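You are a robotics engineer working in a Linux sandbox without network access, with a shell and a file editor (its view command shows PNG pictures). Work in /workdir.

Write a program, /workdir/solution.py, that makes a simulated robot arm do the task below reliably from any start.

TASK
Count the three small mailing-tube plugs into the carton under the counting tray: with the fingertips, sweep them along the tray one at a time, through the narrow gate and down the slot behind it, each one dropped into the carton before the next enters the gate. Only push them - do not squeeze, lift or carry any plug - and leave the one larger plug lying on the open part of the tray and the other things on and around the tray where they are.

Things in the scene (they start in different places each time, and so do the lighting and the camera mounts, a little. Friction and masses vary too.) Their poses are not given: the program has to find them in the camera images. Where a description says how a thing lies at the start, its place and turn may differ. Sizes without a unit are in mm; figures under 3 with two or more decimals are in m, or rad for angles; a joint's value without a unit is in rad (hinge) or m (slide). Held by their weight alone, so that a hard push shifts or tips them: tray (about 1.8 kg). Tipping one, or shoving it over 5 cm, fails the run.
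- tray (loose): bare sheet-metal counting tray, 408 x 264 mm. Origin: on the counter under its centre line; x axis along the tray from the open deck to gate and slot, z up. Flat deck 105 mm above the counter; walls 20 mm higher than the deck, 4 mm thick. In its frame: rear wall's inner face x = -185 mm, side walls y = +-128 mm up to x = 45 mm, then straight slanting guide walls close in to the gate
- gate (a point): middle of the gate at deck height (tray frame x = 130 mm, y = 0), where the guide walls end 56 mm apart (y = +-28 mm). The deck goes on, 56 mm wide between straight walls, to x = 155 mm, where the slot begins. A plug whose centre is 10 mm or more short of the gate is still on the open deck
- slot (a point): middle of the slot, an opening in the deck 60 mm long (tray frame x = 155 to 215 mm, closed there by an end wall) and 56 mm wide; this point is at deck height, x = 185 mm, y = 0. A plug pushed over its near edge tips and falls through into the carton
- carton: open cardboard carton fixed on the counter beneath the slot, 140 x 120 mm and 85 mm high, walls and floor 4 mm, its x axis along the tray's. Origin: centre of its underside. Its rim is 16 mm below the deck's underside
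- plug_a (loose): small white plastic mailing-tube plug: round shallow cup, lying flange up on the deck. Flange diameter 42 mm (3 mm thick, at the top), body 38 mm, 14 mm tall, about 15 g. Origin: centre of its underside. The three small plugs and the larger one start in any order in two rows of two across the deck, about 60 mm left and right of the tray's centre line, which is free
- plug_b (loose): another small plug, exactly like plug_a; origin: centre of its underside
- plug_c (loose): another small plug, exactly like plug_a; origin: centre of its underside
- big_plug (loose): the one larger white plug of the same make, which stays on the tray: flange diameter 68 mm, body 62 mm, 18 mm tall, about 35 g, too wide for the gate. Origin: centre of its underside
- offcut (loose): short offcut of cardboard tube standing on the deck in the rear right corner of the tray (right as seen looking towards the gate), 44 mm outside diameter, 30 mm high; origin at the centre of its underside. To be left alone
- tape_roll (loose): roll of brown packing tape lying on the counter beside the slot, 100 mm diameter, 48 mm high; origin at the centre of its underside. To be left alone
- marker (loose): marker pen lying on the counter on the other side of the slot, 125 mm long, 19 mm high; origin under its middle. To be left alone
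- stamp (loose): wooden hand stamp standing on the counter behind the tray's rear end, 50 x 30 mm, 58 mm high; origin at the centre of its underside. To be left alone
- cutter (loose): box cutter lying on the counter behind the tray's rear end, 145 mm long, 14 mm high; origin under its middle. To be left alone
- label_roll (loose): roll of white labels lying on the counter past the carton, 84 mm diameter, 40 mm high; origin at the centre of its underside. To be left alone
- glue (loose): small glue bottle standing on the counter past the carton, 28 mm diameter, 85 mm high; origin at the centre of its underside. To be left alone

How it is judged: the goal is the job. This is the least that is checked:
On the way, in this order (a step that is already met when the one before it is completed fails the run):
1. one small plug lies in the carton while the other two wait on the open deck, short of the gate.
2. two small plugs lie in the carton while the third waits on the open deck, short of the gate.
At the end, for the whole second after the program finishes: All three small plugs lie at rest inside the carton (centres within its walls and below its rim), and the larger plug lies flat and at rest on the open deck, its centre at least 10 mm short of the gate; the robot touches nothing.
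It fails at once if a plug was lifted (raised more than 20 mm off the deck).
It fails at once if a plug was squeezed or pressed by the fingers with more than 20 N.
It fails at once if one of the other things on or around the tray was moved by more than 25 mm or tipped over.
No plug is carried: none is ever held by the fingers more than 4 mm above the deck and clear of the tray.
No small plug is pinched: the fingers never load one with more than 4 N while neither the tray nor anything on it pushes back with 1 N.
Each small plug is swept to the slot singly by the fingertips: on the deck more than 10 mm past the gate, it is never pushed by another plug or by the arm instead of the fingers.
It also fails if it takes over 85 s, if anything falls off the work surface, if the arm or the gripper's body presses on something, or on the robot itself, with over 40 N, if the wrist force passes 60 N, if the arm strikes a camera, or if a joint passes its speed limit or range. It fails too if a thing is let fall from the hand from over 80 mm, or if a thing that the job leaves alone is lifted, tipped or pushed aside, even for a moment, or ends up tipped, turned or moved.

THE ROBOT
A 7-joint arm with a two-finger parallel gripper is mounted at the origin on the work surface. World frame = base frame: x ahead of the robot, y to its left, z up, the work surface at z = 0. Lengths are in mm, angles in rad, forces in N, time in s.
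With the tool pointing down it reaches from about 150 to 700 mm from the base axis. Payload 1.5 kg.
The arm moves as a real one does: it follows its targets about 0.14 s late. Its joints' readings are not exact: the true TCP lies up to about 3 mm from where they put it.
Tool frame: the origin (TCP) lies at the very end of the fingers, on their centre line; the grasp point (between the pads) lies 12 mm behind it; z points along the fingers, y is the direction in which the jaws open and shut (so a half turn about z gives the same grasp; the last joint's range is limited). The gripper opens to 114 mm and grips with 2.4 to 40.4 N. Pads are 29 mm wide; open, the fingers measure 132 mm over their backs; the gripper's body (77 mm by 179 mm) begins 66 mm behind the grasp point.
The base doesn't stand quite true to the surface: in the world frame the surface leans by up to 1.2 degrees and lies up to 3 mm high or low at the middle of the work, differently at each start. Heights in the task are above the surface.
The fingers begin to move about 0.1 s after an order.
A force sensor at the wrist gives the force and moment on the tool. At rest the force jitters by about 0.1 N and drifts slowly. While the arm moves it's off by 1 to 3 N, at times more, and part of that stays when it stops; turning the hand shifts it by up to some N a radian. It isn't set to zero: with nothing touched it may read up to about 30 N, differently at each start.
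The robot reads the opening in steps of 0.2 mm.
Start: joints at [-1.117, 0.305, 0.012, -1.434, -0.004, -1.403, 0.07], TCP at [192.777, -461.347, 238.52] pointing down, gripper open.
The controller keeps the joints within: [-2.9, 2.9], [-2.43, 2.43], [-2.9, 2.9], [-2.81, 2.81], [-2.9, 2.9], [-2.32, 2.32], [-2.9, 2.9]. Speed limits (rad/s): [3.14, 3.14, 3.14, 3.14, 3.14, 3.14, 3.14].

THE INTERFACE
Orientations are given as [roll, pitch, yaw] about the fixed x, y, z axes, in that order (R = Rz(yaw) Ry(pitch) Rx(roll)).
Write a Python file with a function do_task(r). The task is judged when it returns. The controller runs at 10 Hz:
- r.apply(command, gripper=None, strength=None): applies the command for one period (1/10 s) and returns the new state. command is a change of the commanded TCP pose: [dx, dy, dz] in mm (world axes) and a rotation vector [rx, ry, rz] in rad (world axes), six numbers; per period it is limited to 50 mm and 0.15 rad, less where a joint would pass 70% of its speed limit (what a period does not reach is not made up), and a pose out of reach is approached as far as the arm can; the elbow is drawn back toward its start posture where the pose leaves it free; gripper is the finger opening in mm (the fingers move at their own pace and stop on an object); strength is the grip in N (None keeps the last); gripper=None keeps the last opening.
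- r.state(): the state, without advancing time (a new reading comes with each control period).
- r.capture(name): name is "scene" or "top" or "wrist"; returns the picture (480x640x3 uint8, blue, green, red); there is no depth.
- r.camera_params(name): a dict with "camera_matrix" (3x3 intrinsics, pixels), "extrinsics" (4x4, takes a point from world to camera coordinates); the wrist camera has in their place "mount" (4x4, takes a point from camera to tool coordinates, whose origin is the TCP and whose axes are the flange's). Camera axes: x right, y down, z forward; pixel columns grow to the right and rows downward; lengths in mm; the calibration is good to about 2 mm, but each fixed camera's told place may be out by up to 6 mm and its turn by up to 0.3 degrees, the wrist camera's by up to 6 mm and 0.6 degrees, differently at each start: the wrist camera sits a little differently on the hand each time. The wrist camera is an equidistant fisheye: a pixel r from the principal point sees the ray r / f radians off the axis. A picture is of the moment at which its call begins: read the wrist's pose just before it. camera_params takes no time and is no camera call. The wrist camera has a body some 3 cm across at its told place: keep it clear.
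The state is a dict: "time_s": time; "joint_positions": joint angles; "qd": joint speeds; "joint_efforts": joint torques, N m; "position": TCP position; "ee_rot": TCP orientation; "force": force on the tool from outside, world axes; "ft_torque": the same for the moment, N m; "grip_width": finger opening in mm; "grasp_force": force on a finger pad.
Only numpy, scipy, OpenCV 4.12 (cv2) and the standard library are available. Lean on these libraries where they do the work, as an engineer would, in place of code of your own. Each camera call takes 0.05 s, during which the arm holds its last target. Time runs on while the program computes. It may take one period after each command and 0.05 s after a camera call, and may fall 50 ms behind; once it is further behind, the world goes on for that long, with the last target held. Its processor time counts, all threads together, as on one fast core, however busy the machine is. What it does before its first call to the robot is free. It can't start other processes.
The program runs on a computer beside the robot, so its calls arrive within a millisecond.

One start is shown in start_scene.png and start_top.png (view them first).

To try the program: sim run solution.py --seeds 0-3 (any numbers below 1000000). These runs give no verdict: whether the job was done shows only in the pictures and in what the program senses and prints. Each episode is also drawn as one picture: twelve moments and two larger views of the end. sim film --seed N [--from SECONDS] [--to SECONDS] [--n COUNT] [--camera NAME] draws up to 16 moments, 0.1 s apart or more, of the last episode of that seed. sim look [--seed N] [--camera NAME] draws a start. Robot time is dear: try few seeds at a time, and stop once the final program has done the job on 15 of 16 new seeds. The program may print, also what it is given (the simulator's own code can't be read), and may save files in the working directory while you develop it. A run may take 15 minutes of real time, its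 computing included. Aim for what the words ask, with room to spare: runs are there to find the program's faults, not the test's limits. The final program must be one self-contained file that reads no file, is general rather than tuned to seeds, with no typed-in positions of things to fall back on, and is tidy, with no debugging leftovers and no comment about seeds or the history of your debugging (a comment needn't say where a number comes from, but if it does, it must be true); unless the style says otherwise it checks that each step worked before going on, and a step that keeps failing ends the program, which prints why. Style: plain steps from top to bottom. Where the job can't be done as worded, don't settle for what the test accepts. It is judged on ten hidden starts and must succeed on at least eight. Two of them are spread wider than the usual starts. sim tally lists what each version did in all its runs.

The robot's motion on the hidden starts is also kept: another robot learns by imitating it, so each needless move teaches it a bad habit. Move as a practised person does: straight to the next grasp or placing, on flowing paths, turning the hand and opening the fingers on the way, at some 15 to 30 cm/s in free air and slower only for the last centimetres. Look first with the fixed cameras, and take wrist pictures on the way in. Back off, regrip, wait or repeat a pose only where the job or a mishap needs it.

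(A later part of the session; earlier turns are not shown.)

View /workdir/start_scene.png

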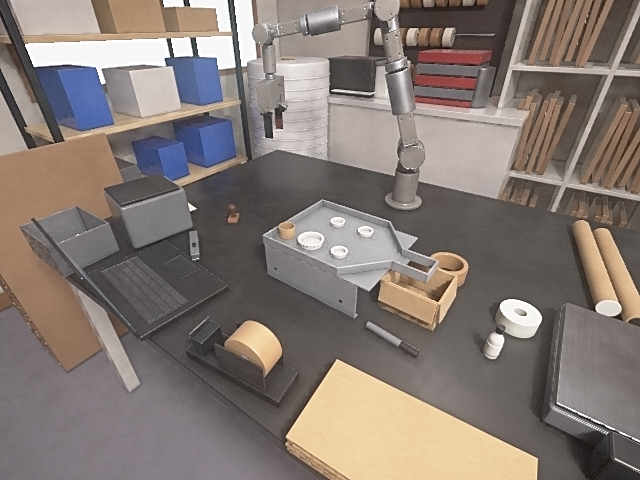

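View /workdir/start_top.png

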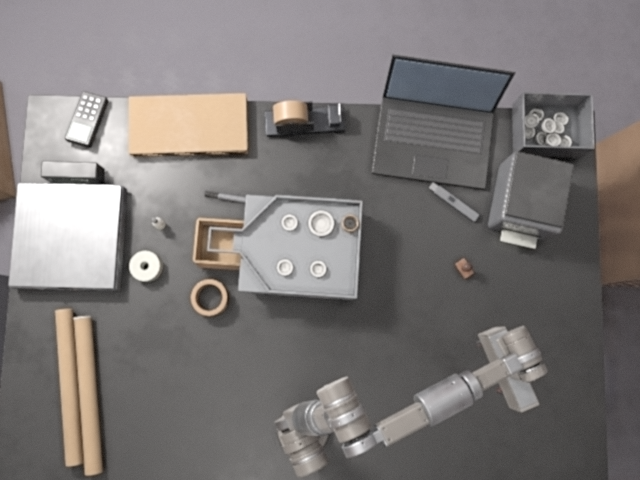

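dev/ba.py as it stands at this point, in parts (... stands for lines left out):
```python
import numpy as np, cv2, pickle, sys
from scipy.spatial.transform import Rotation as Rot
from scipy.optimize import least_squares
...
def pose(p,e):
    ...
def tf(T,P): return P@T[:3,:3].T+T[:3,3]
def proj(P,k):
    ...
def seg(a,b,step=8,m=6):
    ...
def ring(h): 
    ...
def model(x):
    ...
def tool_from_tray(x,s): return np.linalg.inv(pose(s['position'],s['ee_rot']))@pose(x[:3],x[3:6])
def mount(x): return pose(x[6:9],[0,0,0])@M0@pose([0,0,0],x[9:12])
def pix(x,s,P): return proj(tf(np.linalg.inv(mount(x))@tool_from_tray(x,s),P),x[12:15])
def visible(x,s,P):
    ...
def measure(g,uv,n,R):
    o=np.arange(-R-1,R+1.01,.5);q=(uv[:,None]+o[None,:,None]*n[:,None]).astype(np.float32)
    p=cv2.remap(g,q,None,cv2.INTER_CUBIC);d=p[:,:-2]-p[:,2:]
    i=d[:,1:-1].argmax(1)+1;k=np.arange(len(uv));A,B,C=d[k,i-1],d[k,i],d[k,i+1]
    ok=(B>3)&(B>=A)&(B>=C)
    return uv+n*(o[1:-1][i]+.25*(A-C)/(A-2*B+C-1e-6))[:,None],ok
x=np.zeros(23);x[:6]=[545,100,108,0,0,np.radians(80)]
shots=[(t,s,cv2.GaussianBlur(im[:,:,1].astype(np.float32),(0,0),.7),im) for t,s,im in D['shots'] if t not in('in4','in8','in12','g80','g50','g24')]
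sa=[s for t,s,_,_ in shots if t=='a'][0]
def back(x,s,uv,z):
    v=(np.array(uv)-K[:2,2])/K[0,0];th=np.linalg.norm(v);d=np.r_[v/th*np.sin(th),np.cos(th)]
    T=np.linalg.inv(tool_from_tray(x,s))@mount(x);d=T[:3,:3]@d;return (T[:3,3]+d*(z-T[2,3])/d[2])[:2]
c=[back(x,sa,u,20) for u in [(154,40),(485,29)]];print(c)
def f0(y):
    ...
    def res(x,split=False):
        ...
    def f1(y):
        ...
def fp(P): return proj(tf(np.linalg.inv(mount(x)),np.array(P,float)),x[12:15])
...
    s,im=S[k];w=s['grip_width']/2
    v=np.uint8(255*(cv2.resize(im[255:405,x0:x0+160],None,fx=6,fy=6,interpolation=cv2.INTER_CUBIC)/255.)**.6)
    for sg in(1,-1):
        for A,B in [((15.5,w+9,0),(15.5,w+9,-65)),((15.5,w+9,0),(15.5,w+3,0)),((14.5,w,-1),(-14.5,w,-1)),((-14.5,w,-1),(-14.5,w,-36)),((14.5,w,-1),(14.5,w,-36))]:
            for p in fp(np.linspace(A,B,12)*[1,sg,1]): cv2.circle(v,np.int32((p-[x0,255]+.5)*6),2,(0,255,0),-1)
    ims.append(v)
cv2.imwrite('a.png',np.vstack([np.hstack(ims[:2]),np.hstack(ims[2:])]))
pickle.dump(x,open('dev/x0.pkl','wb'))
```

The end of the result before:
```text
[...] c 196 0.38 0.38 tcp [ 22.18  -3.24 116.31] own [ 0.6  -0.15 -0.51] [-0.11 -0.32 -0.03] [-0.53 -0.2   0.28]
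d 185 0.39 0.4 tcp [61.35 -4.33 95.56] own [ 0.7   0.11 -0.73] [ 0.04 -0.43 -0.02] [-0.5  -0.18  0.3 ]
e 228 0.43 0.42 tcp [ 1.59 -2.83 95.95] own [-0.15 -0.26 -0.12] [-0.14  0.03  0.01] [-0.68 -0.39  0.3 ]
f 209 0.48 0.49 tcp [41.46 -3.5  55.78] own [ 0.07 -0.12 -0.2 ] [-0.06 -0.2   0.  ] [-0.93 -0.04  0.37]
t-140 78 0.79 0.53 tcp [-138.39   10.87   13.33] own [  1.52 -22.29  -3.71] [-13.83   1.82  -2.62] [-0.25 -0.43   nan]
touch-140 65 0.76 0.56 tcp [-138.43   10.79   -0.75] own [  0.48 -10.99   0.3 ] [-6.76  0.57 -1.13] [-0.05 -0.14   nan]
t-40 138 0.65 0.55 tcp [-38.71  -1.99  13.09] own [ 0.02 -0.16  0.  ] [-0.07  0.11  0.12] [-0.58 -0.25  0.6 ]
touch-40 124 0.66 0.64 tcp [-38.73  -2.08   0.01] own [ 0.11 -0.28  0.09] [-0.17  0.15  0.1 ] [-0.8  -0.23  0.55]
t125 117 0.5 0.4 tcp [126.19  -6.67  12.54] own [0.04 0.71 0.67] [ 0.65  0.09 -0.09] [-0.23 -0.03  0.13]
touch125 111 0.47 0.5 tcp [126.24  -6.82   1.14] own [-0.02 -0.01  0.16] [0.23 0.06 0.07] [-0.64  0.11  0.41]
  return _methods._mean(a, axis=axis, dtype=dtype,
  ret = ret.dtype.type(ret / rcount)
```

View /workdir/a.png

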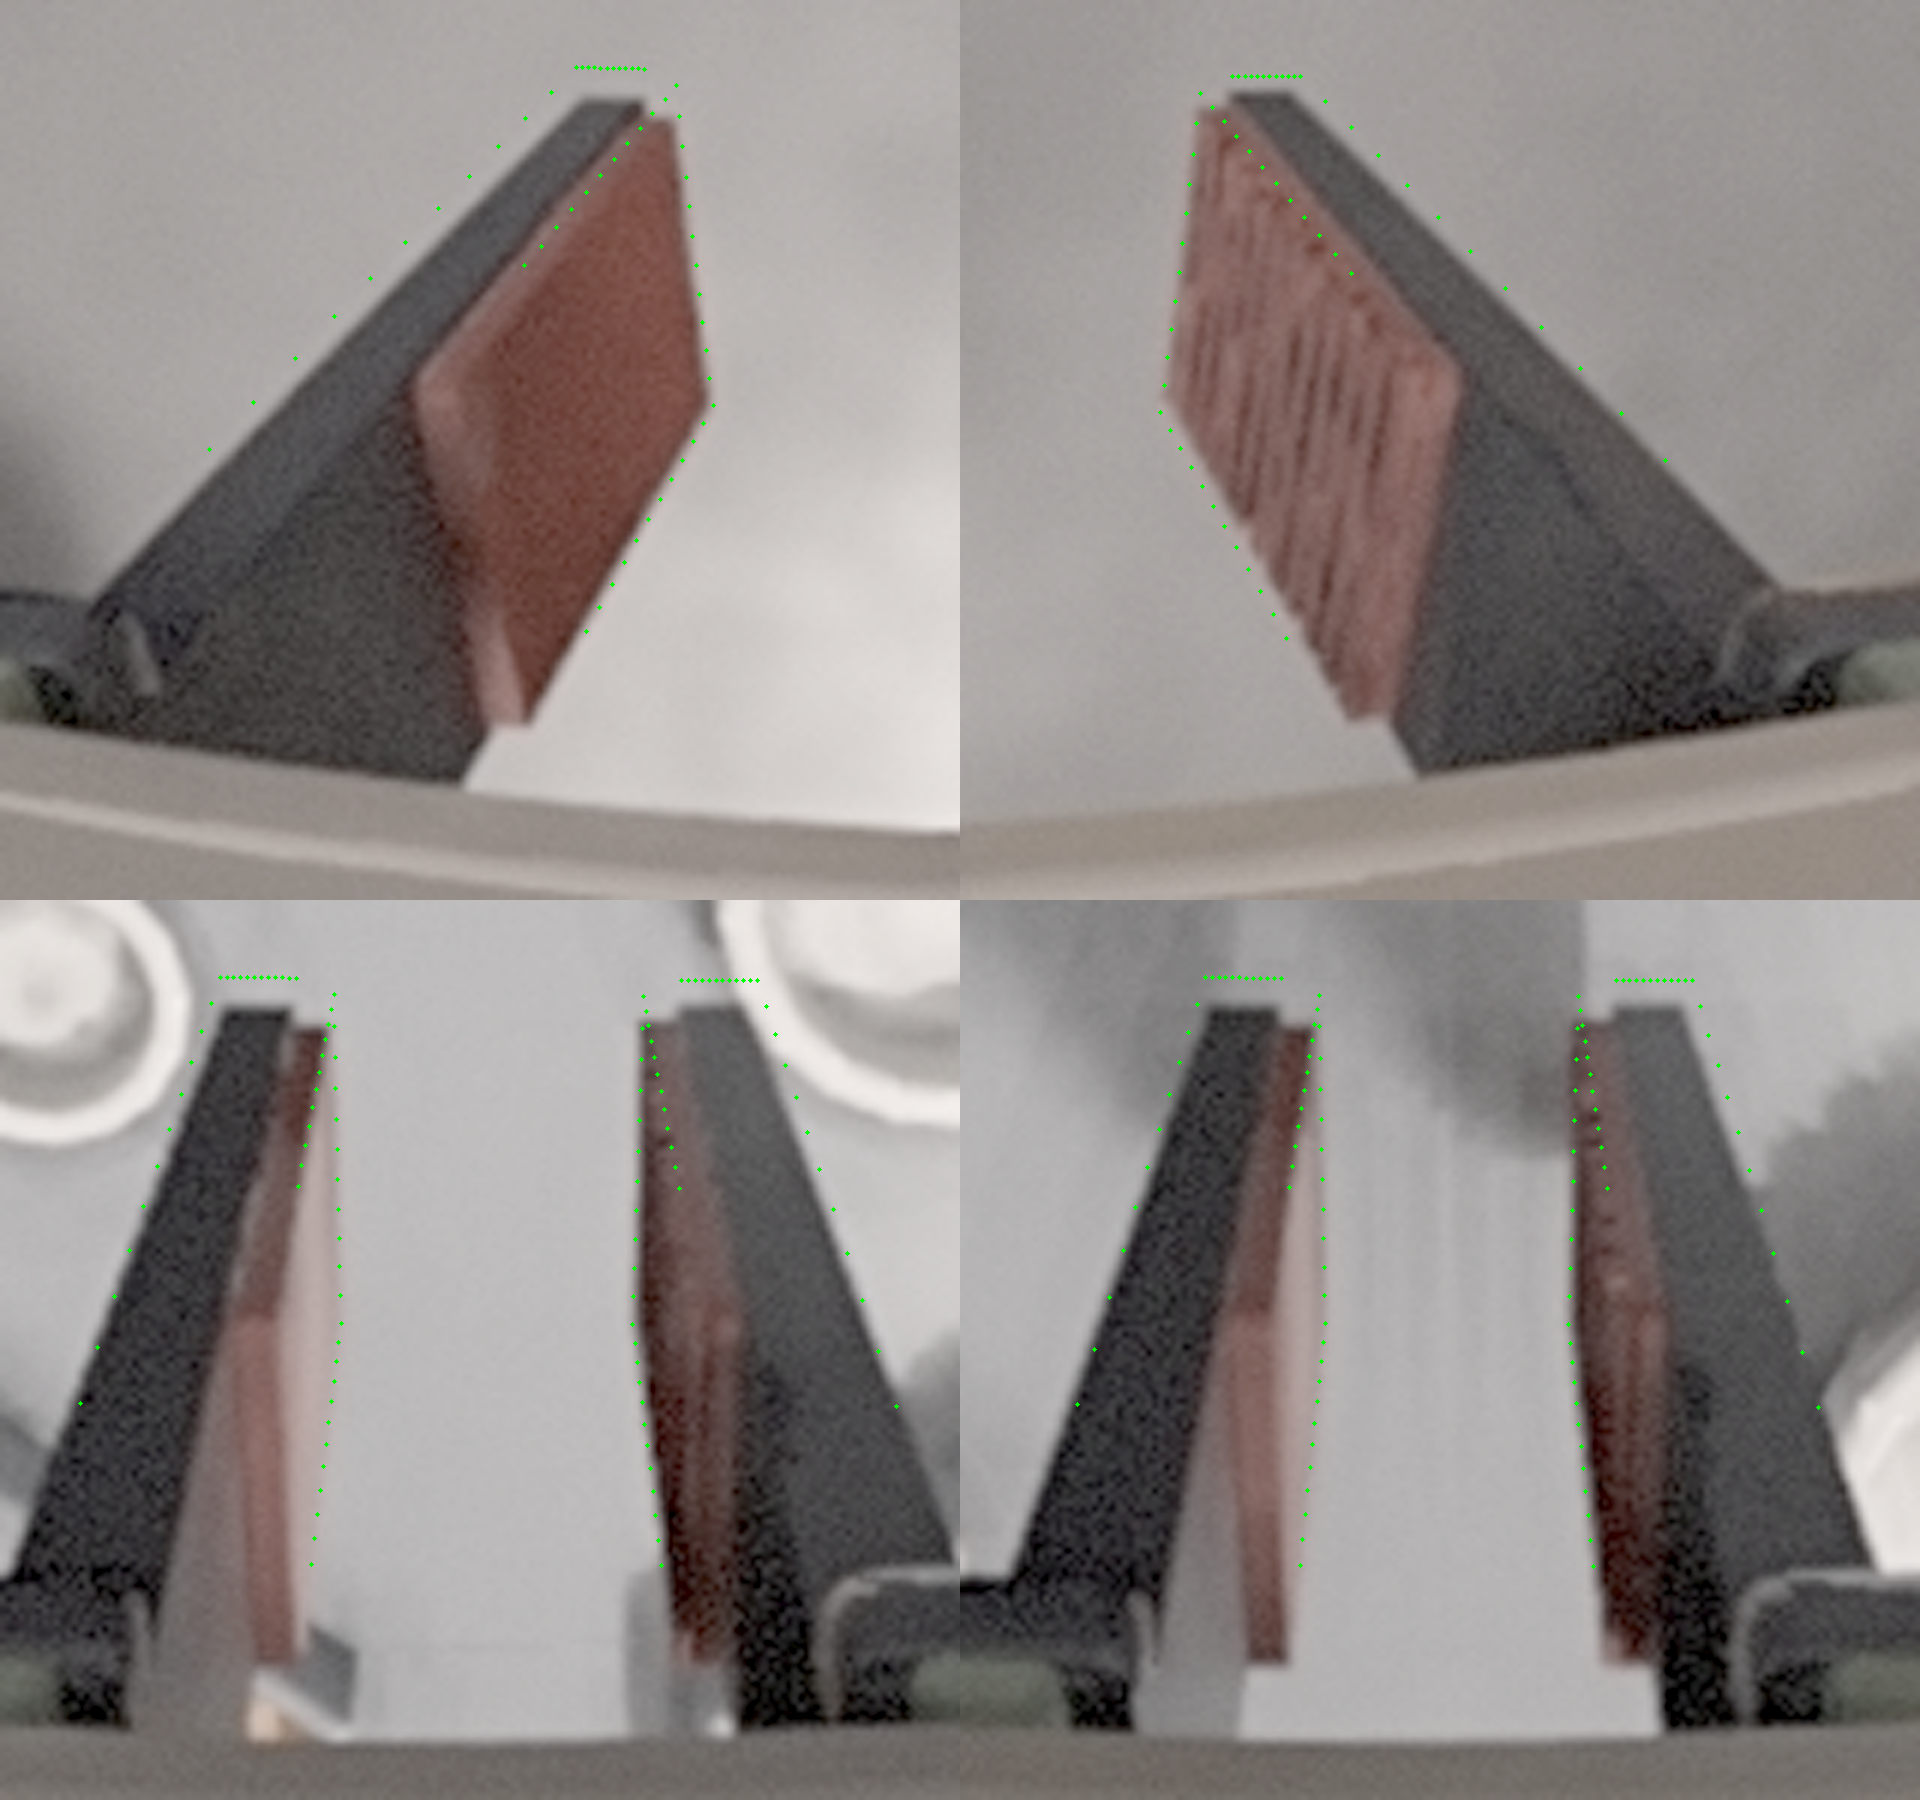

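```bash
cd /workdir; cat > dev/ba2.py <<'E'
exec(open('dev/ba.py').read().split("free=np")[0])
x=np.r_[pickle.load(open('dev/x0.pkl','rb')),np.zeros(8)]
shots=[s for s in shots if s[0] not in('in16','t-140','t-40','t125')]
m0=model
nW=len(W)
isout=np.r_[np.concatenate([np.full(len(seg(p[i-1],p[i])),k) for k,p in enumerate((outer,inner)) for i in range(8)]),np.full(96,2),np.full(32,3)]
def model(x):
    m=m0(x);n=np.c_[m[:,4],-m[:,3]]
    m[:,:2]+=n*x[23:27][isout][:,None];m[:,2]+=np.r_[x[27],x[28],0,0][isout];return m
def proj(P,k):
    r=np.hypot(P[:,0],P[:,1]);th=np.arctan2(r,P[:,2]);return P[:,:2]*(K[0,0]*(1+k[0]+k[3]*th*th)*th/r)[:,None]+K[:2,2]+k[1:3]
def pix(x,s,P): return proj(tf(np.linalg.inv(mount(x))@tool_from_tray(x,s),P),np.r_[x[12:15],x[29]])
for mode in (0,1):
  for R in (3,2,2):
    obs=[]
    for t,s,g,im in shots:
        m=model(x);uv=pix(x,s,m[:,:3]);tg=pix(x,s,m[:,:3]+m[:,3:])-uv;tg/=np.linalg.norm(tg,axis=1)[:,None];n=np.c_[-tg[:,1],tg[:,0]]
        q,ok=measure(g,uv,n,R);ok&=visible(x,s,m[:,:3])&(uv>5).all(1)&(uv<[635,475]).all(1)
        obs.append((t,s,q[ok],n[ok],ok,im))
    def res(x,split=False):
        m=model(x)[:,:3];r=[((pix(x,s,m[ok])-q)*n).sum(1) for t,s,q,n,ok,_ in obs]
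        return r if split else np.r_[np.concatenate(r),x[6:9]/10,x[9:12]/.02,x[12]/.01,x[13:15]/5,x[30]]
    def res2(y):
        z=x.copy();z[fr]=y;return res(z)
    fr=np.ones(31,bool)
    if mode: fr[[12,13,14,29]]=False;x[~fr]=0
    sol=least_squares(res2,x[fr],loss='cauchy',f_scale=.3,x_scale='jac');x[fr]=sol.x
  print(sol.cost,'tray',x[:3],np.degrees(x[3:6]),'mount',x[6:9],np.degrees(x[9:12]),'k',x[12]*100,x[13:15],x[29]*100,'offs',x[23:29])
  for o,r in zip(obs,res(x,True)):
    print(o[0],len(r),np.median(abs(r)).round(2),np.linalg.inv(tool_from_tray(x,o[1]))[:3,3])
pickle.dump(x,open('dev/x1.pkl','wb'))
ims=[]
for o,r in zip(obs,res(x,True)):
  if o[0] in('a','f'):
    v=cv2.resize(o[5][:400,80:580],None,fx=3,fy=3,interpolation=cv2.INTER_CUBIC)
    for q,e in zip(o[2],r): cv2.circle(v,np.int32((q-[80,0]+.5)*3),2,(0,255,0) if abs(e)<.4 else (0,0,255) if e>0 else (255,0,0),-1)
    ims.append(v)
cv2.imwrite('a.png',np.vstack(ims))
E
python3 dev/ba2.py
```

View /workdir/a.png

```text
[array([-185.73, -129.81]), array([-191.82,  136.1 ])]
[537.7  101.67 108.     0.     0.     1.42   0.     0.     0.     0.     0.     0.     0.     0.     0.   -79.29 -66.97 -85.2   58.68  10.11 -66.84  -4.56  60.18]
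66.49597027740887 tray [539.39  96.41 107.9 ] [ 0.21 -0.58 81.47] mount [ 2.38 -4.16 -0.04] [-0.25  0.32 -0.27] k 0.11638013946041123 [-1.68  3.42] -0.03448000780009558 offs [-0.04  0.79 -0.14 -0.06  2.49  2.37]
in20 89 0.17 [-168.36   69.06  136.6 ]
in24 188 0.15 [-73.62  25.64 136.89]
in28 254 0.14 [-19.2    1.4  136.93]
a 251 0.14 [-18.92  -2.35 136.46]
g0 259 0.15 [-16.82  -1.93 136.42]
b 193 0.24 [ 22.46  -3.05 115.71]
c 198 0.19 [ 23.52  -3.1  116.49]
d 186 0.25 [62.55 -4.04 95.48]
e 229 0.17 [ 2.8  -2.72 96.27]
f 209 0.19 [42.4  -3.21 55.84]
touch-140 64 0.44 [-137.9   10.6    0.5]
touch-40 128 0.29 [-38.15  -1.97   0.6 ]
touch125 121 0.39 [126.83  -6.2    0.64]
67.16861400022984 tray [539.37  96.51 107.97] [ 0.23 -0.57 81.49] mount [ 2.8  -4.04  0.16] [ 0.21  0.57 -0.25] k 0.0 [0. 0.] 0.0 offs [ 0.17  0.57 -0.14 -0.05  2.39  2.25]
in20 89 0.22 [-168.44   69.15  136.5 ]
in24 188 0.13 [-73.71  25.68 136.8 ]
in28 255 0.14 [-19.3    1.42 136.85]
a 254 0.13 [-19.02  -2.33 136.39]
g0 259 0.14 [-16.92  -1.91 136.35]
b 193 0.25 [ 22.35  -3.05 115.64]
c 198 0.19 [ 23.41  -3.1  116.42]
d 186 0.23 [62.45 -4.07 95.42]
e 232 0.16 [ 2.69 -2.72 96.2 ]
f 209 0.19 [42.31 -3.25 55.78]
touch-140 65 0.47 [-137.99   10.63    0.42]
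touch-40 128 0.34 [-38.25  -1.98   0.53]
touch125 117 0.35 [126.74  -6.29   0.58]
```

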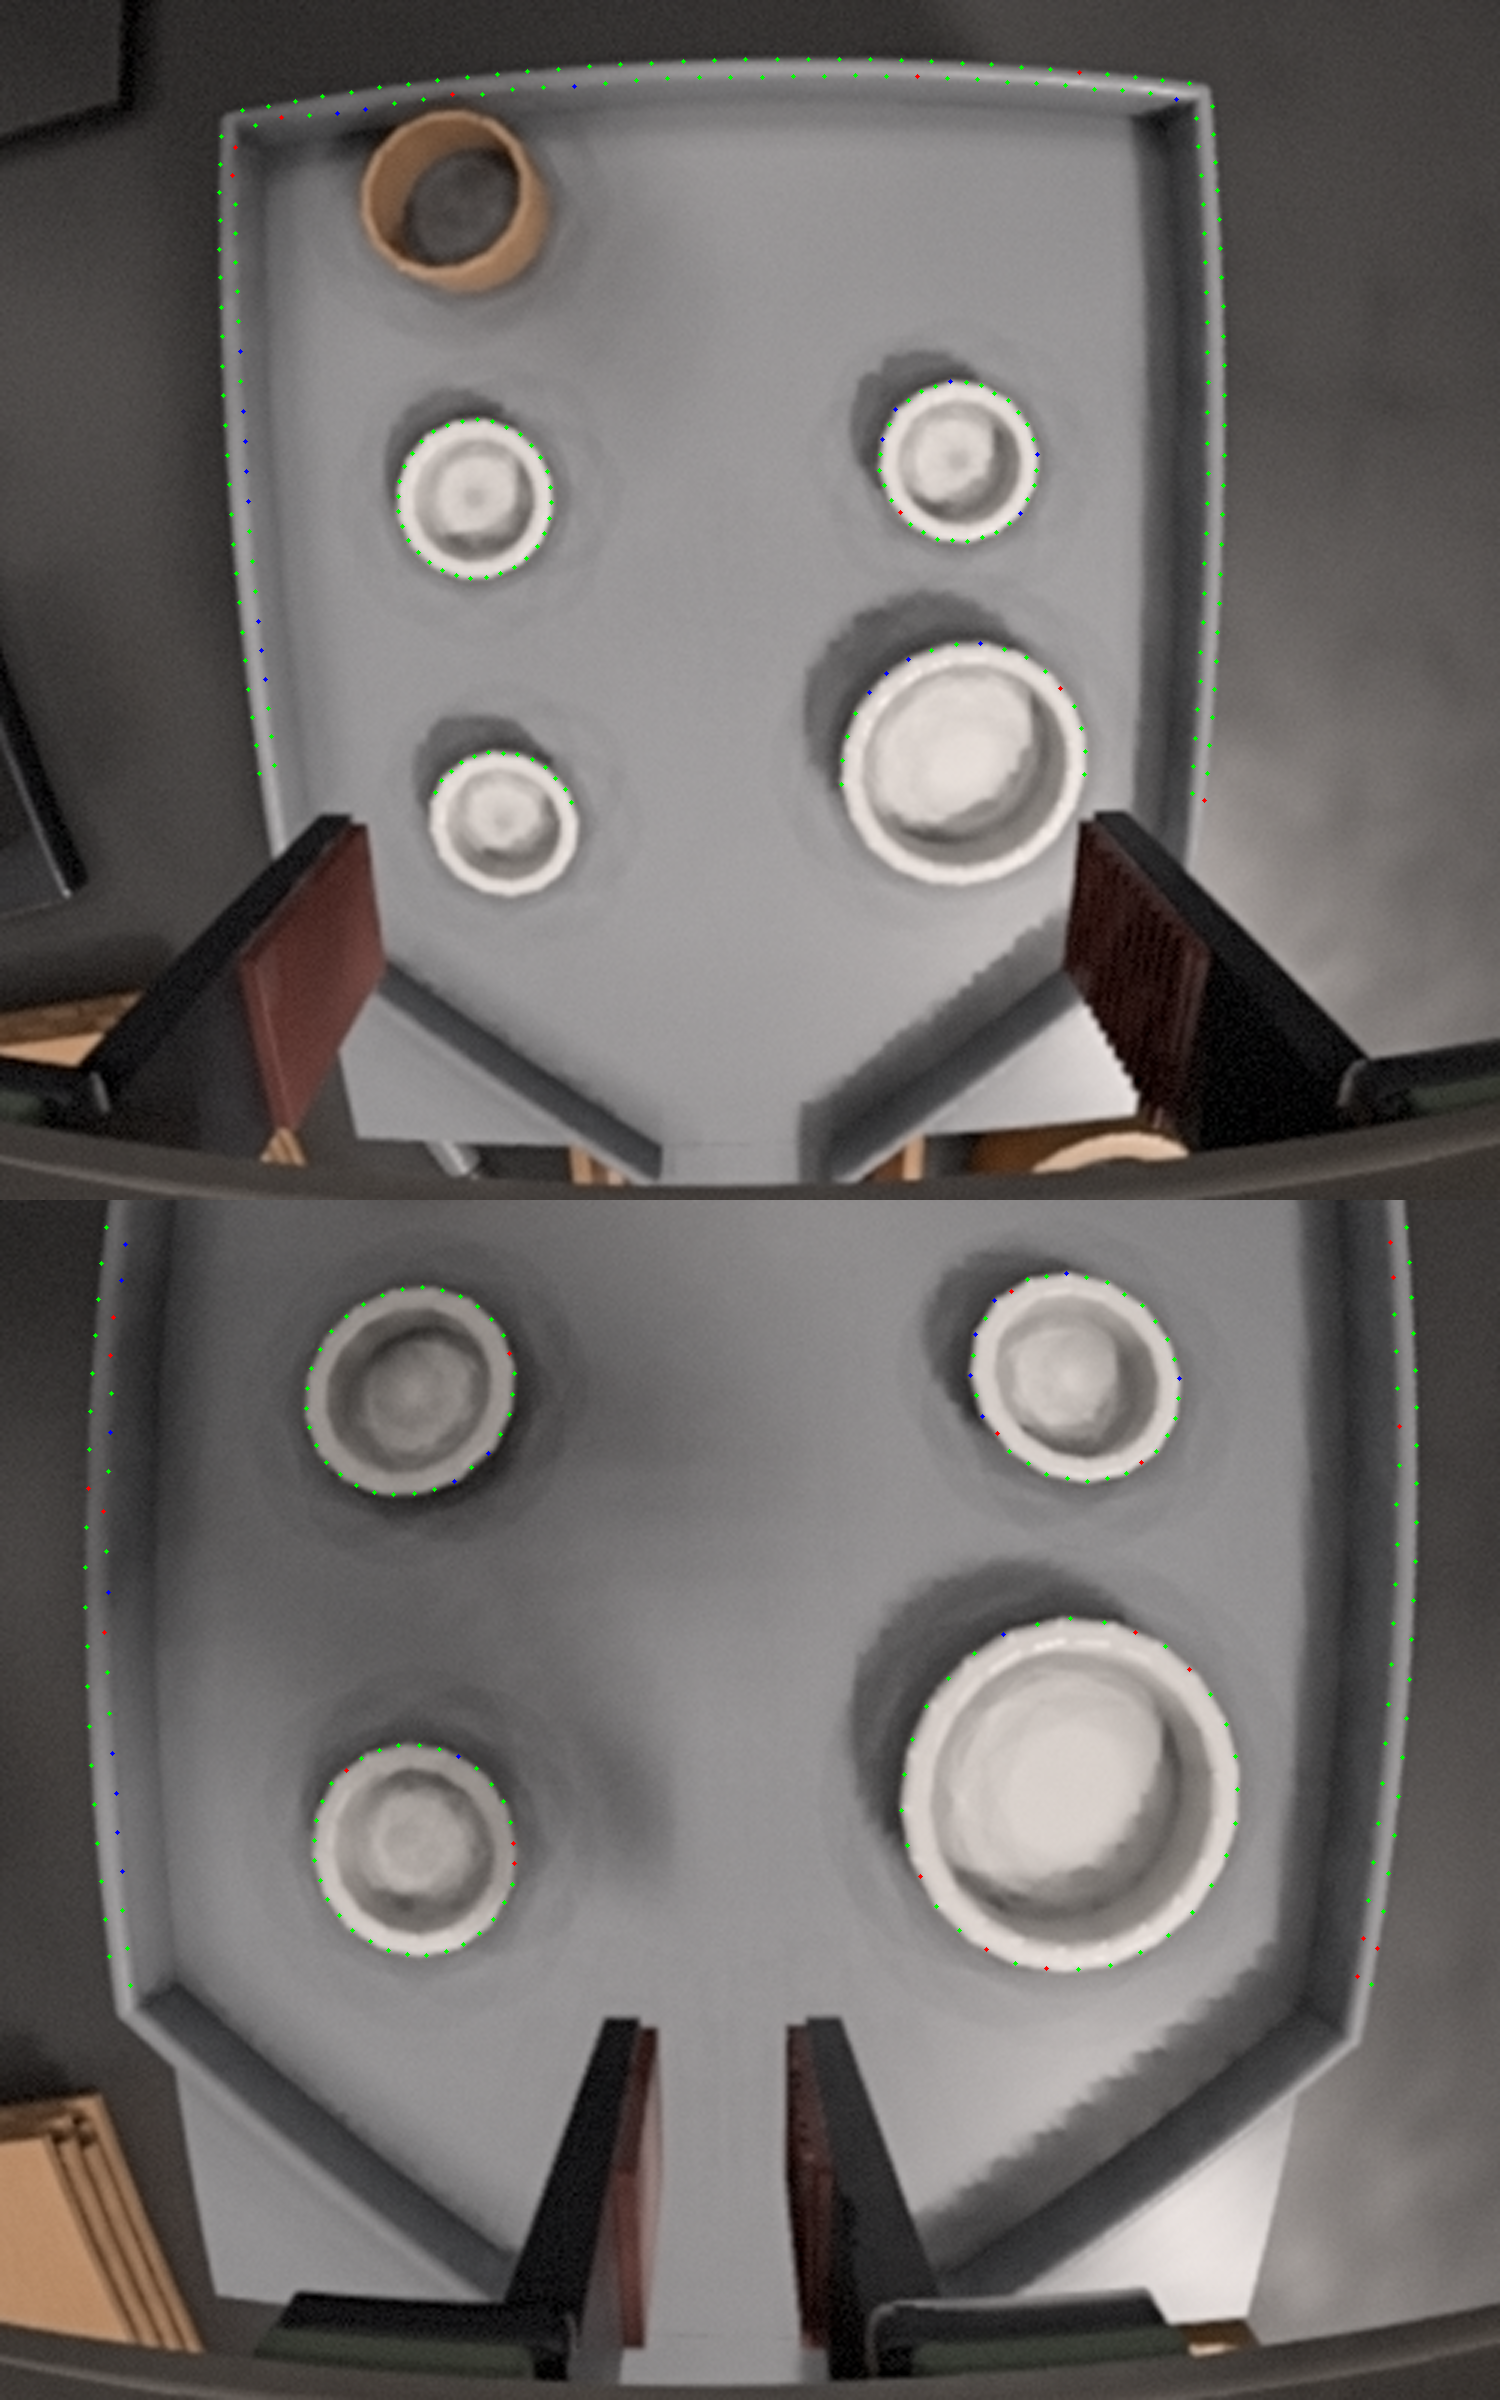

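```bash
cd /workdir; cat > dev/fing.py <<'E'
exec(open('dev/ba.py').read().split("x=np.zeros(23)")[0])
x=pickle.load(open('dev/x1.pkl','rb'));Mi=np.linalg.inv(mount(x))
S=[(t,s['grip_width']/2,cv2.GaussianBlur(im[:,:,1].astype(np.float32),(0,0),.7),im) for t,s,im in D['shots'] if t in('in4','in8','in28','a','g80','g50','g24','g0','f','d')]
def fm(y,w):
    xa,ya,za,xb,yb,p,pz,px=y
    L=[((xb,w+yb,-60),(xa,w+ya,za),14),((xa,w+ya,za),(xa,w+3,za),3),((13,w+p,pz),(px,w+p,pz),8),((px,w+p,pz),(px,w+p,-35),8)]
    out=[]
    for sg in (1,-1):
        for A,B,n in L:
            A=np.array(A)*[1,sg,1];B=np.array(B)*[1,sg,1];u=(np.arange(n)+1)/(n+1)
            out.append(np.c_[A+u[:,None]*(B-A),np.tile(sg*(B-A)/np.linalg.norm(B-A),(n,1))])
    return np.vstack(out)
y=np.array([13.5,8.5,0,15,9,0,-1,-13.5]);kind=np.tile(np.repeat(range(4),[14,3,8,8]),2)
P=lambda m:proj(tf(Mi,m),[0,0,0])
for R in(4,3,2,2):
    obs=[]
    for t,w,g,im in S:
        m=fm(y,w);uv=P(m[:,:3]);tg=P(m[:,:3]+m[:,3:])-uv;tg/=np.linalg.norm(tg,axis=1)[:,None];n=np.c_[-tg[:,1],tg[:,0]]*SG if 'SG' in dir() else np.c_[-tg[:,1],tg[:,0]]
        if R==4 and t=='in4': print(uv[[0,15,20,28]],n[[0,15,20,28]])
        q,ok=measure(g,uv,n,R);ok&=(kind<2)|(w>20);obs.append((t,w,q[ok],n[ok],ok))
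    def res(y,sp=False):
        r=[((P(fm(y,w)[ok,:3])-q)*n).sum(1) for t,w,q,n,ok in obs];return r if sp else np.concatenate(r)
    y=least_squares(res,y,loss='cauchy',f_scale=.3).x
print(y)
for o,r in zip(obs,res(y,1)):
    k=(kind+4*(np.arange(66)>=33))[o[4]];print(o[0],len(r),np.round([np.median(r[k==i]) if (k==i).any() else 9 for i in range(8)],2))
ims=[]
for t,w,g,im in S:
  if t in('in4','g50'):
    v=np.uint8(255*(cv2.resize(im[255:405,90:560],None,fx=4,fy=4,interpolation=cv2.INTER_CUBIC)/255.)**.6)
    for p in P(fm(y,w)[:,:3]): cv2.circle(v,np.int32((p-[90,255]+.5)*4),2,(0,255,0),-1)
    ims.append(v)
cv2.imwrite('a.png',np.vstack(ims))
E
python3 dev/fing.py
```

View /workdir/a.png

```text
[[505.23 321.57]
 [449.26 271.62]
 [436.2  295.7 ]
 [441.15 336.6 ]] [[ 0.71 -0.7 ]
 [-0.02 -1.  ]
 [-0.99 -0.12]
 [-0.87  0.49]]
[ 11.13   7.66   1.16  14.53   8.47  -0.94   1.32 -14.35]
in4 5 [-0.29  1.05  9.    9.    9.    1.69  9.    9.  ]
in8 7 [ 1.53 -0.06  9.    9.    0.54  1.78  9.    9.  ]
in28 17 [-0.52 -0.9   0.07 -0.16  0.19  1.44  9.    1.36]
a 16 [-0.59 -0.84 -0.13 -0.05  0.67  1.84  9.    1.56]
g80 15 [ 0.29 -0.66 -0.03 -0.94  1.16  0.11  0.34  0.99]
g50 15 [-0.37 -0.49 -0.38  9.   -0.51 -0.15  0.1   1.96]
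g24 12 [0.08 9.   9.   9.   0.01 0.95 9.   9.  ]
g0 10 [-0.12  9.    9.    9.    0.04 -0.34  9.    9.  ]
d 9 [ 9.    9.    9.    9.    0.2  -0.01  9.    9.  ]
f 12 [-0.06  9.    9.    9.    0.58 -0.08  9.    9.  ]
```

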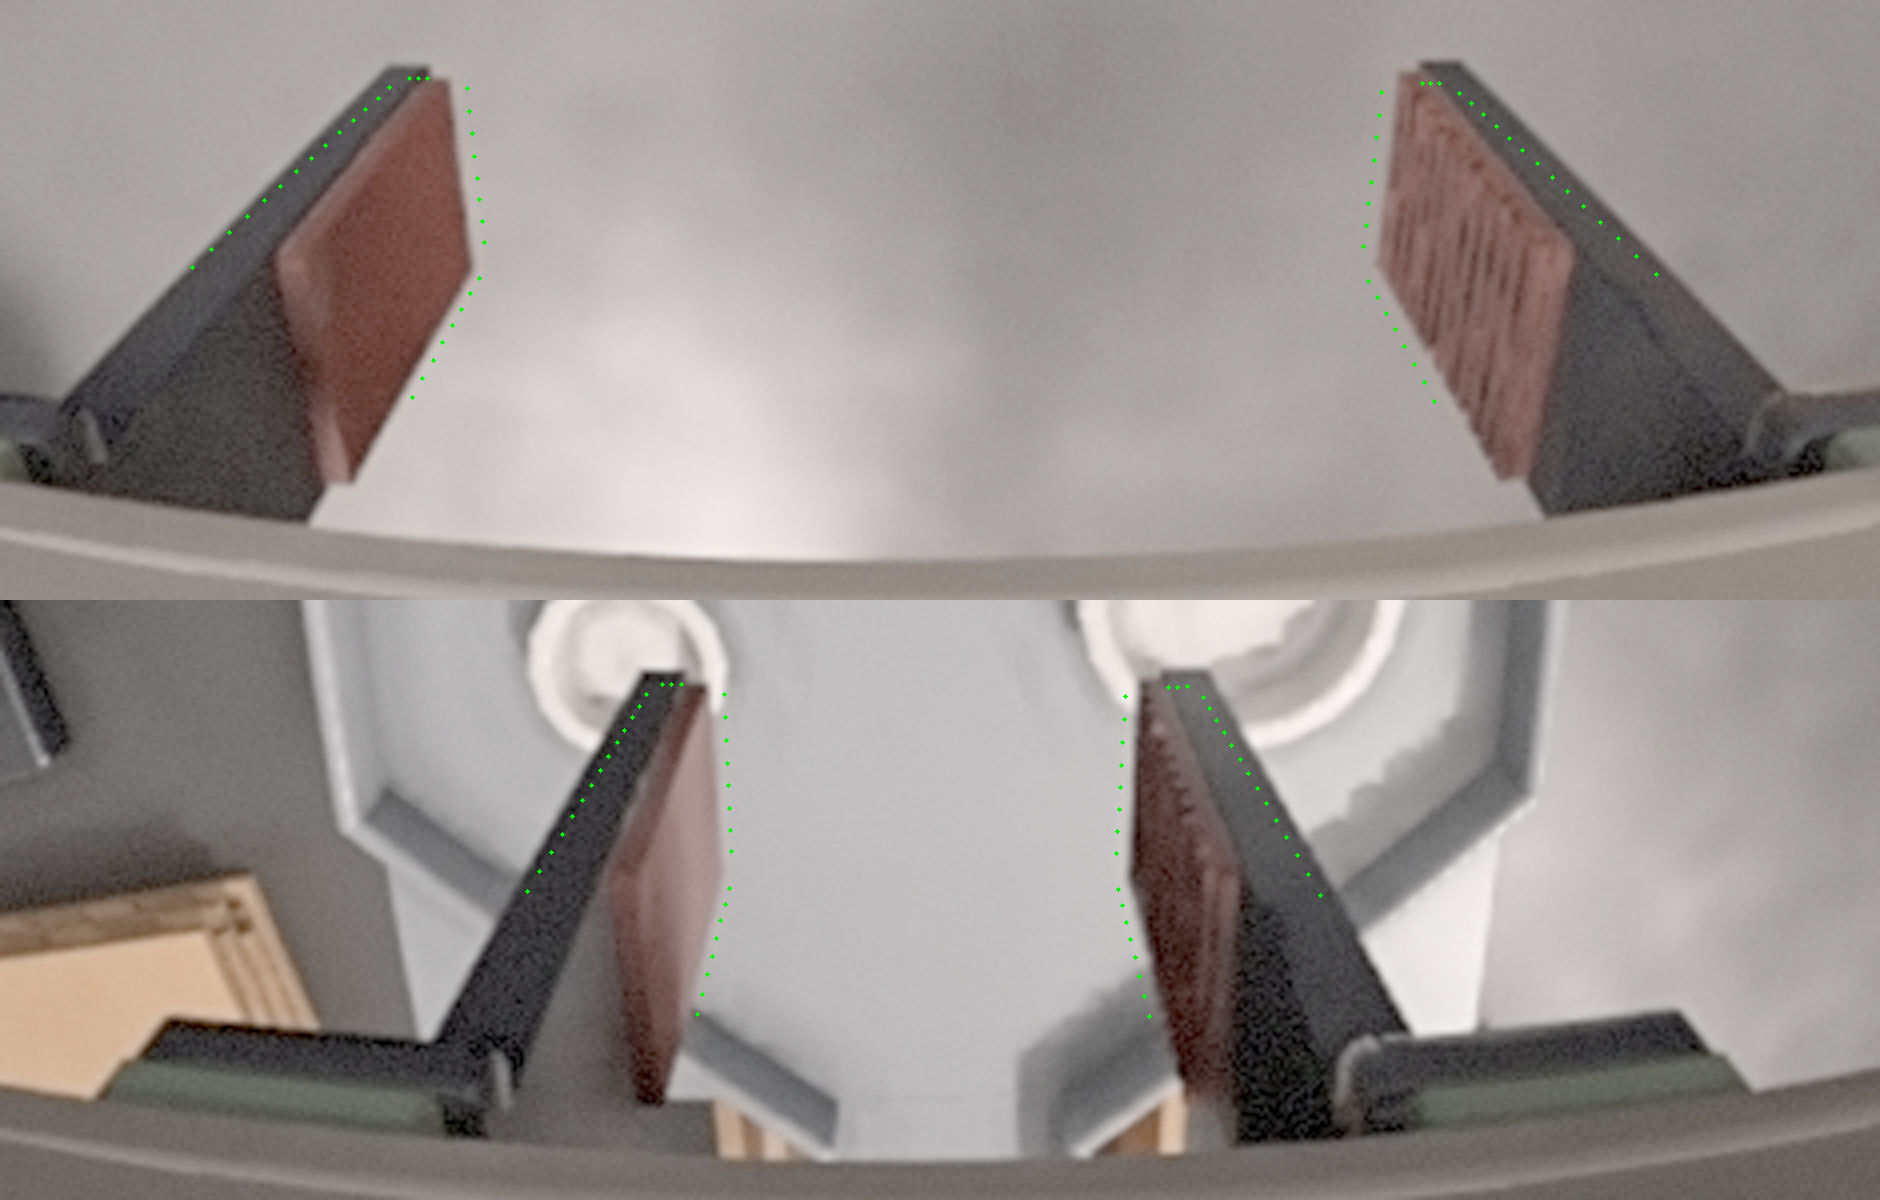

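```bash
cd /workdir; sed -i 's/^y=np.array(\[13.5/SG=-1;y=np.array([13.5/' dev/fing.py; python3 dev/fing.py
```

View /workdir/a.png

```text
[[505.23 321.57]
 [449.26 271.62]
 [436.2  295.7 ]
 [441.15 336.6 ]] [[-0.71  0.7 ]
 [ 0.02  1.  ]
 [ 0.99  0.12]
 [ 0.87 -0.49]]
[ 12.98   8.68   1.55  14.75   9.67   0.1   -1.72 -13.9 ]
in4 66 [ 1.32  1.82  0.12 -1.83 -0.86 -0.7  -0.03  0.02]
in8 65 [ 1.3   1.82  0.13 -1.78 -0.82 -0.66 -0.01  0.03]
in28 61 [ 0.82  1.66 -0.08 -1.95 -0.74 -0.74  0.05  0.09]
a 62 [ 0.86  1.65 -0.1  -1.96 -0.85 -0.76 -0.01  0.2 ]
g80 64 [ 0.8   1.47 -0.22 -1.52 -0.68 -0.64  0.1   0.05]
g50 66 [ 0.29  0.82 -0.15 -0.91 -0.06 -0.43  0.25  0.12]
g24 34 [-0.05  0.55  9.    9.    0.01 -0.08  9.    9.  ]
g0 34 [-0.16  0.24  9.    9.    0.17  0.    9.    9.  ]
d 32 [-0.19  0.49  9.    9.    0.07 -0.08  9.    9.  ]
f 34 [-0.11  0.47  9.    9.   -0.   -0.08  9.    9.  ]
```

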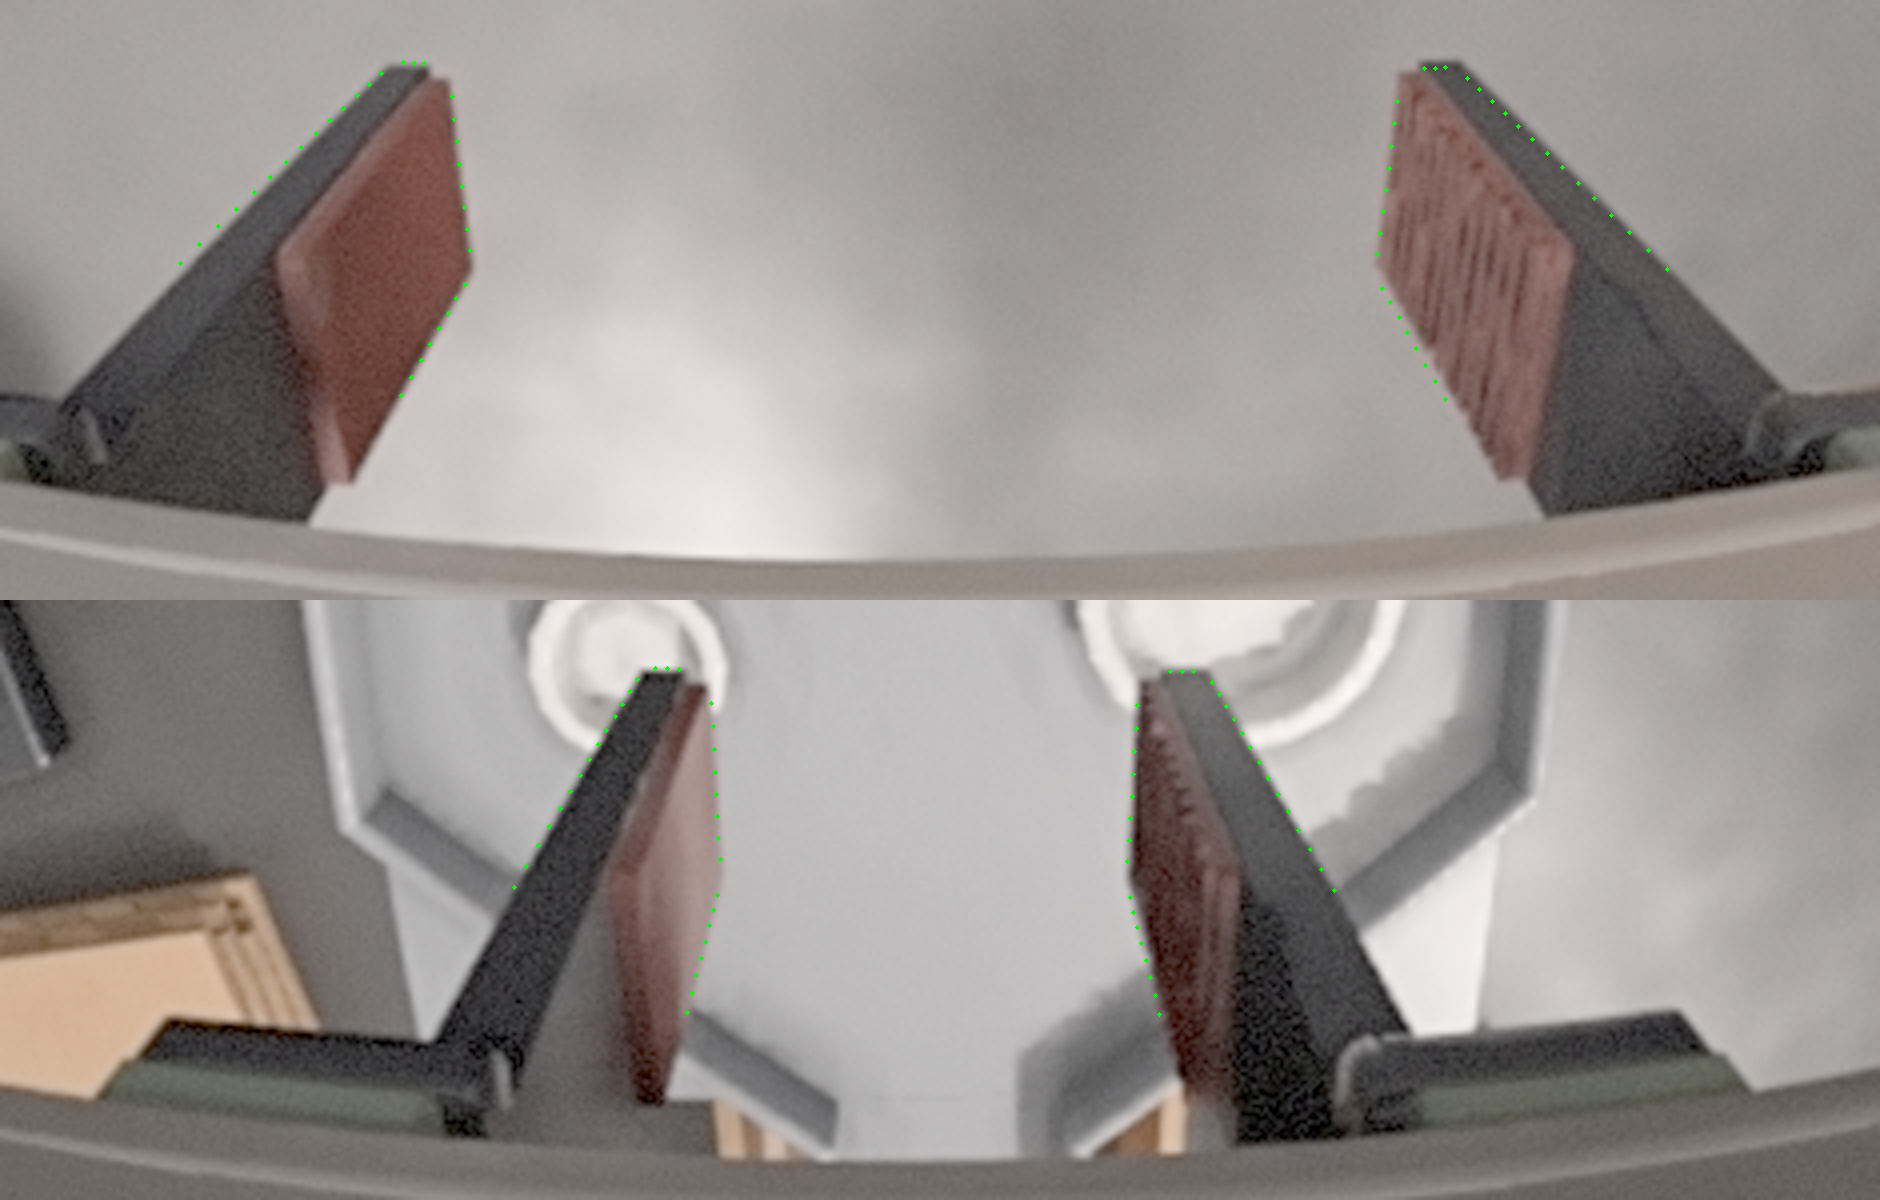

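```bash
cd /workdir; python3 - <<'E'
s=open('dev/fing.py').read()
s=s.replace("xa,ya,za,xb,yb,p,pz,px=y","xa,ya,za,xb,yb,p,pz,px=y[:8];za=0").replace("-1,-13.5])","-1,-13.5,0,0,0])")
s=s.replace("    return np.vstack(out)","    o=np.vstack(out);o[:,:3]=tf(pose([0,y[8],0.5],[y[10],0,y[9]]),o[:,:3]);return o").replace("print(y)","print(y[:9],np.degrees(y[9:]))")
open('dev/fing2.py','w').write(s)
E
python3 dev/fing2.py | tail -11
cat > probe.py <<'E'
import numpy as np
from scipy.spatial.transform import Rotation as Rot
np.set_printoptions(suppress=True,precision=2,linewidth=200)
def do_task(r):
    s=r.state();print(s['position'],s['ee_rot'])
    for i in range(6): s=r.apply(np.zeros(6));print(s['position'],s['ee_rot'])
    p=s['position'].copy();R=Rot.from_euler('xyz',s['ee_rot'])
    def go(p1,yaw,n,show=0):
        nonlocal p,R
        R1=Rot.from_euler('xyz',[np.pi,0,yaw]);d=(np.array(p1)-p)/n;rv=(R1*R.inv()).as_rotvec()/n
        for i in range(n):
            s=r.apply(np.r_[d,rv]);p=p+d
            if show and i%show==0: print(p,s['position'],s['ee_rot'],s['joint_positions'])
        R=R1
        for i in range(4): s=r.apply(np.zeros(6))
        print('end',p,s['position'],s['ee_rot'],s['joint_positions'])
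    go([400,-300,240],-1.2,14);go([660,0,200],-.3,20);go([660,0,160],-.3,4);go([780,0,160],-.3,24,2)
E
sim run probe.py --seeds 9
```

```text
[  13.6     8.56 1931.69   14.17    9.84    0.04   -2.44  -13.04    0.04] [-0.56  0.01]
in4 66 [ 0.24  0.16  0.2   0.01  0.08  0.05 -0.07 -0.09]
in8 66 [ 0.25  0.2   0.18  0.06  0.09  0.14 -0.11 -0.05]
in28 65 [-0.12  0.05 -0.05 -0.    0.03 -0.03  0.07 -0.  ]
a 64 [-0.1   0.04 -0.07  0.01  0.07 -0.01  0.04  0.04]
g80 64 [ 0.01  0.16 -0.18  0.08  0.09 -0.12  0.01 -0.  ]
g50 65 [ 0.05 -0.22 -0.14  0.05  0.07 -0.27  0.06  0.09]
g24 34 [-0.05 -0.24  9.    9.   -0.08 -0.16  9.    9.  ]
g0 34 [-0.07 -0.32  9.    9.   -0.06 -0.3   9.    9.  ]
d 32 [-0.07 -0.25  9.    9.   -0.05 -0.22  9.    9.  ]
f 34 [-0.1  -0.3   9.    9.   -0.11 -0.25  9.    9.  ]
seed 9: ran (9.7 s)
  peaks (forces smoothed over 0.04 s; joint_speed as a share of its limit): {'wrist_N': 2.73, 'joint_speed': 0.69}
  printed:
    [ 193.16 -459.43  234.37] [-3.14  0.01 -1.17]
    [ 193.56 -459.29  234.32] [-3.14  0.01 -1.17]
    [ 193.4  -459.33  234.31] [-3.14  0.01 -1.17]
    [ 193.27 -459.34  234.31] [-3.14  0.01 -1.17]
    [ 193.44 -459.25  234.28] [-3.14  0.01 -1.17]
    [ 193.52 -459.2   234.26] [-3.14  0.01 -1.17]
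    [ 193.37 -459.27  234.26] [-3.14  0.01 -1.17]
    end [ 400. -300.  240.] [ 397.73 -302.88  243.79] [ 3.14 -0.01 -1.21] [-0.67  0.28  0.12 -1.44 -0.04 -1.41  0.66]
    end [660.   0. 200.] [657.92  -3.83 204.55] [ 3.13 -0.01 -0.3 ] [-0.1   0.67  0.32 -0.96 -0.2  -1.54  0.46]
    end [660.   0. 160.] [659.12  -1.78 164.27] [ 3.14 -0.01 -0.3 ] [-0.07  0.68  0.25 -1.04 -0.16 -1.43  0.45]
    [665.   0. 160.] [658.85  -0.97 163.47] [ 3.14 -0.01 -0.3 ] [-0.07  0.69  0.24 -1.04 -0.16 -1.43  0.44]
    [675.   0. 160.] [667.08   0.51 163.14] [ 3.14 -0.01 -0.3 ] [-0.06  0.71  0.24 -1.   -0.16 -1.45  0.44]
    [685.   0. 160.] [677.56  -1.59 163.79] [ 3.14 -0.01 -0.3 ] [-0.06  0.74  0.23 -0.94 -0.16 -1.47  0.44]
    [695.   0. 160.] [687.75  -2.21 164.08] [ 3.14 -0.01 -0.3 ] [-0.05  0.77  0.23 -0.89 -0.17 -1.49  0.43]
    [705.   0. 160.] [697.82  -2.04 164.21] [ 3.14 -0.01 -0.3 ] [-0.04  0.8   0.23 -0.83 -0.17 -1.52  0.43]
    [715.   0. 160.] [707.8   -2.48 164.25] [ 3.14 -0.01 -0.3 ] [-0.04  0.83  0.23 -0.77 -0.18 -1.55  0.42]
    [725.   0. 160.] [717.74  -3.54 164.33] [ 3.13 -0.01 -0.3 ] [-0.03  0.87  0.23 -0.7  -0.19 -1.58  0.42]
    [735.   0. 160.] [727.75  -3.46 164.35] [ 3.13 -0.01 -0.3 ] [-0.03  0.9   0.24 -0.62 -0.19 -1.62  0.41]
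    [745.   0. 160.] [737.8   -3.38 164.4 ] [ 3.13 -0.01 -0.3 ] [-0.02  0.95  0.24 -0.54 -0.21 -1.66  0.41]
    [755.   0. 160.] [747.91  -3.31 164.55] [ 3.13 -0.01 -0.3 ] [-0.01  1.    0.25 -0.43 -0.23 -1.72  0.4 ]
    [765.   0. 160.] [758.65  -3.24 165.53] [ 3.13 -0.01 -0.3 ] [ 0.    1.07  0.3  -0.28 -0.28 -1.8   0.38]
    [775.   0. 160.] [767.78   5.06 161.92] [ 3.14 -0.02 -0.29] [-0.01  1.12  0.64 -0.15 -0.62 -1.88  0.37]
    end [780.   0. 160.] [770.86  -3.   156.01] [ 3.13 -0.01 -0.3 ] [-0.1   1.12  1.16 -0.22 -1.09 -1.92  0.42]
seed 9 drawn, picture: /workdir/pics/film_3_9.png
1 run
```

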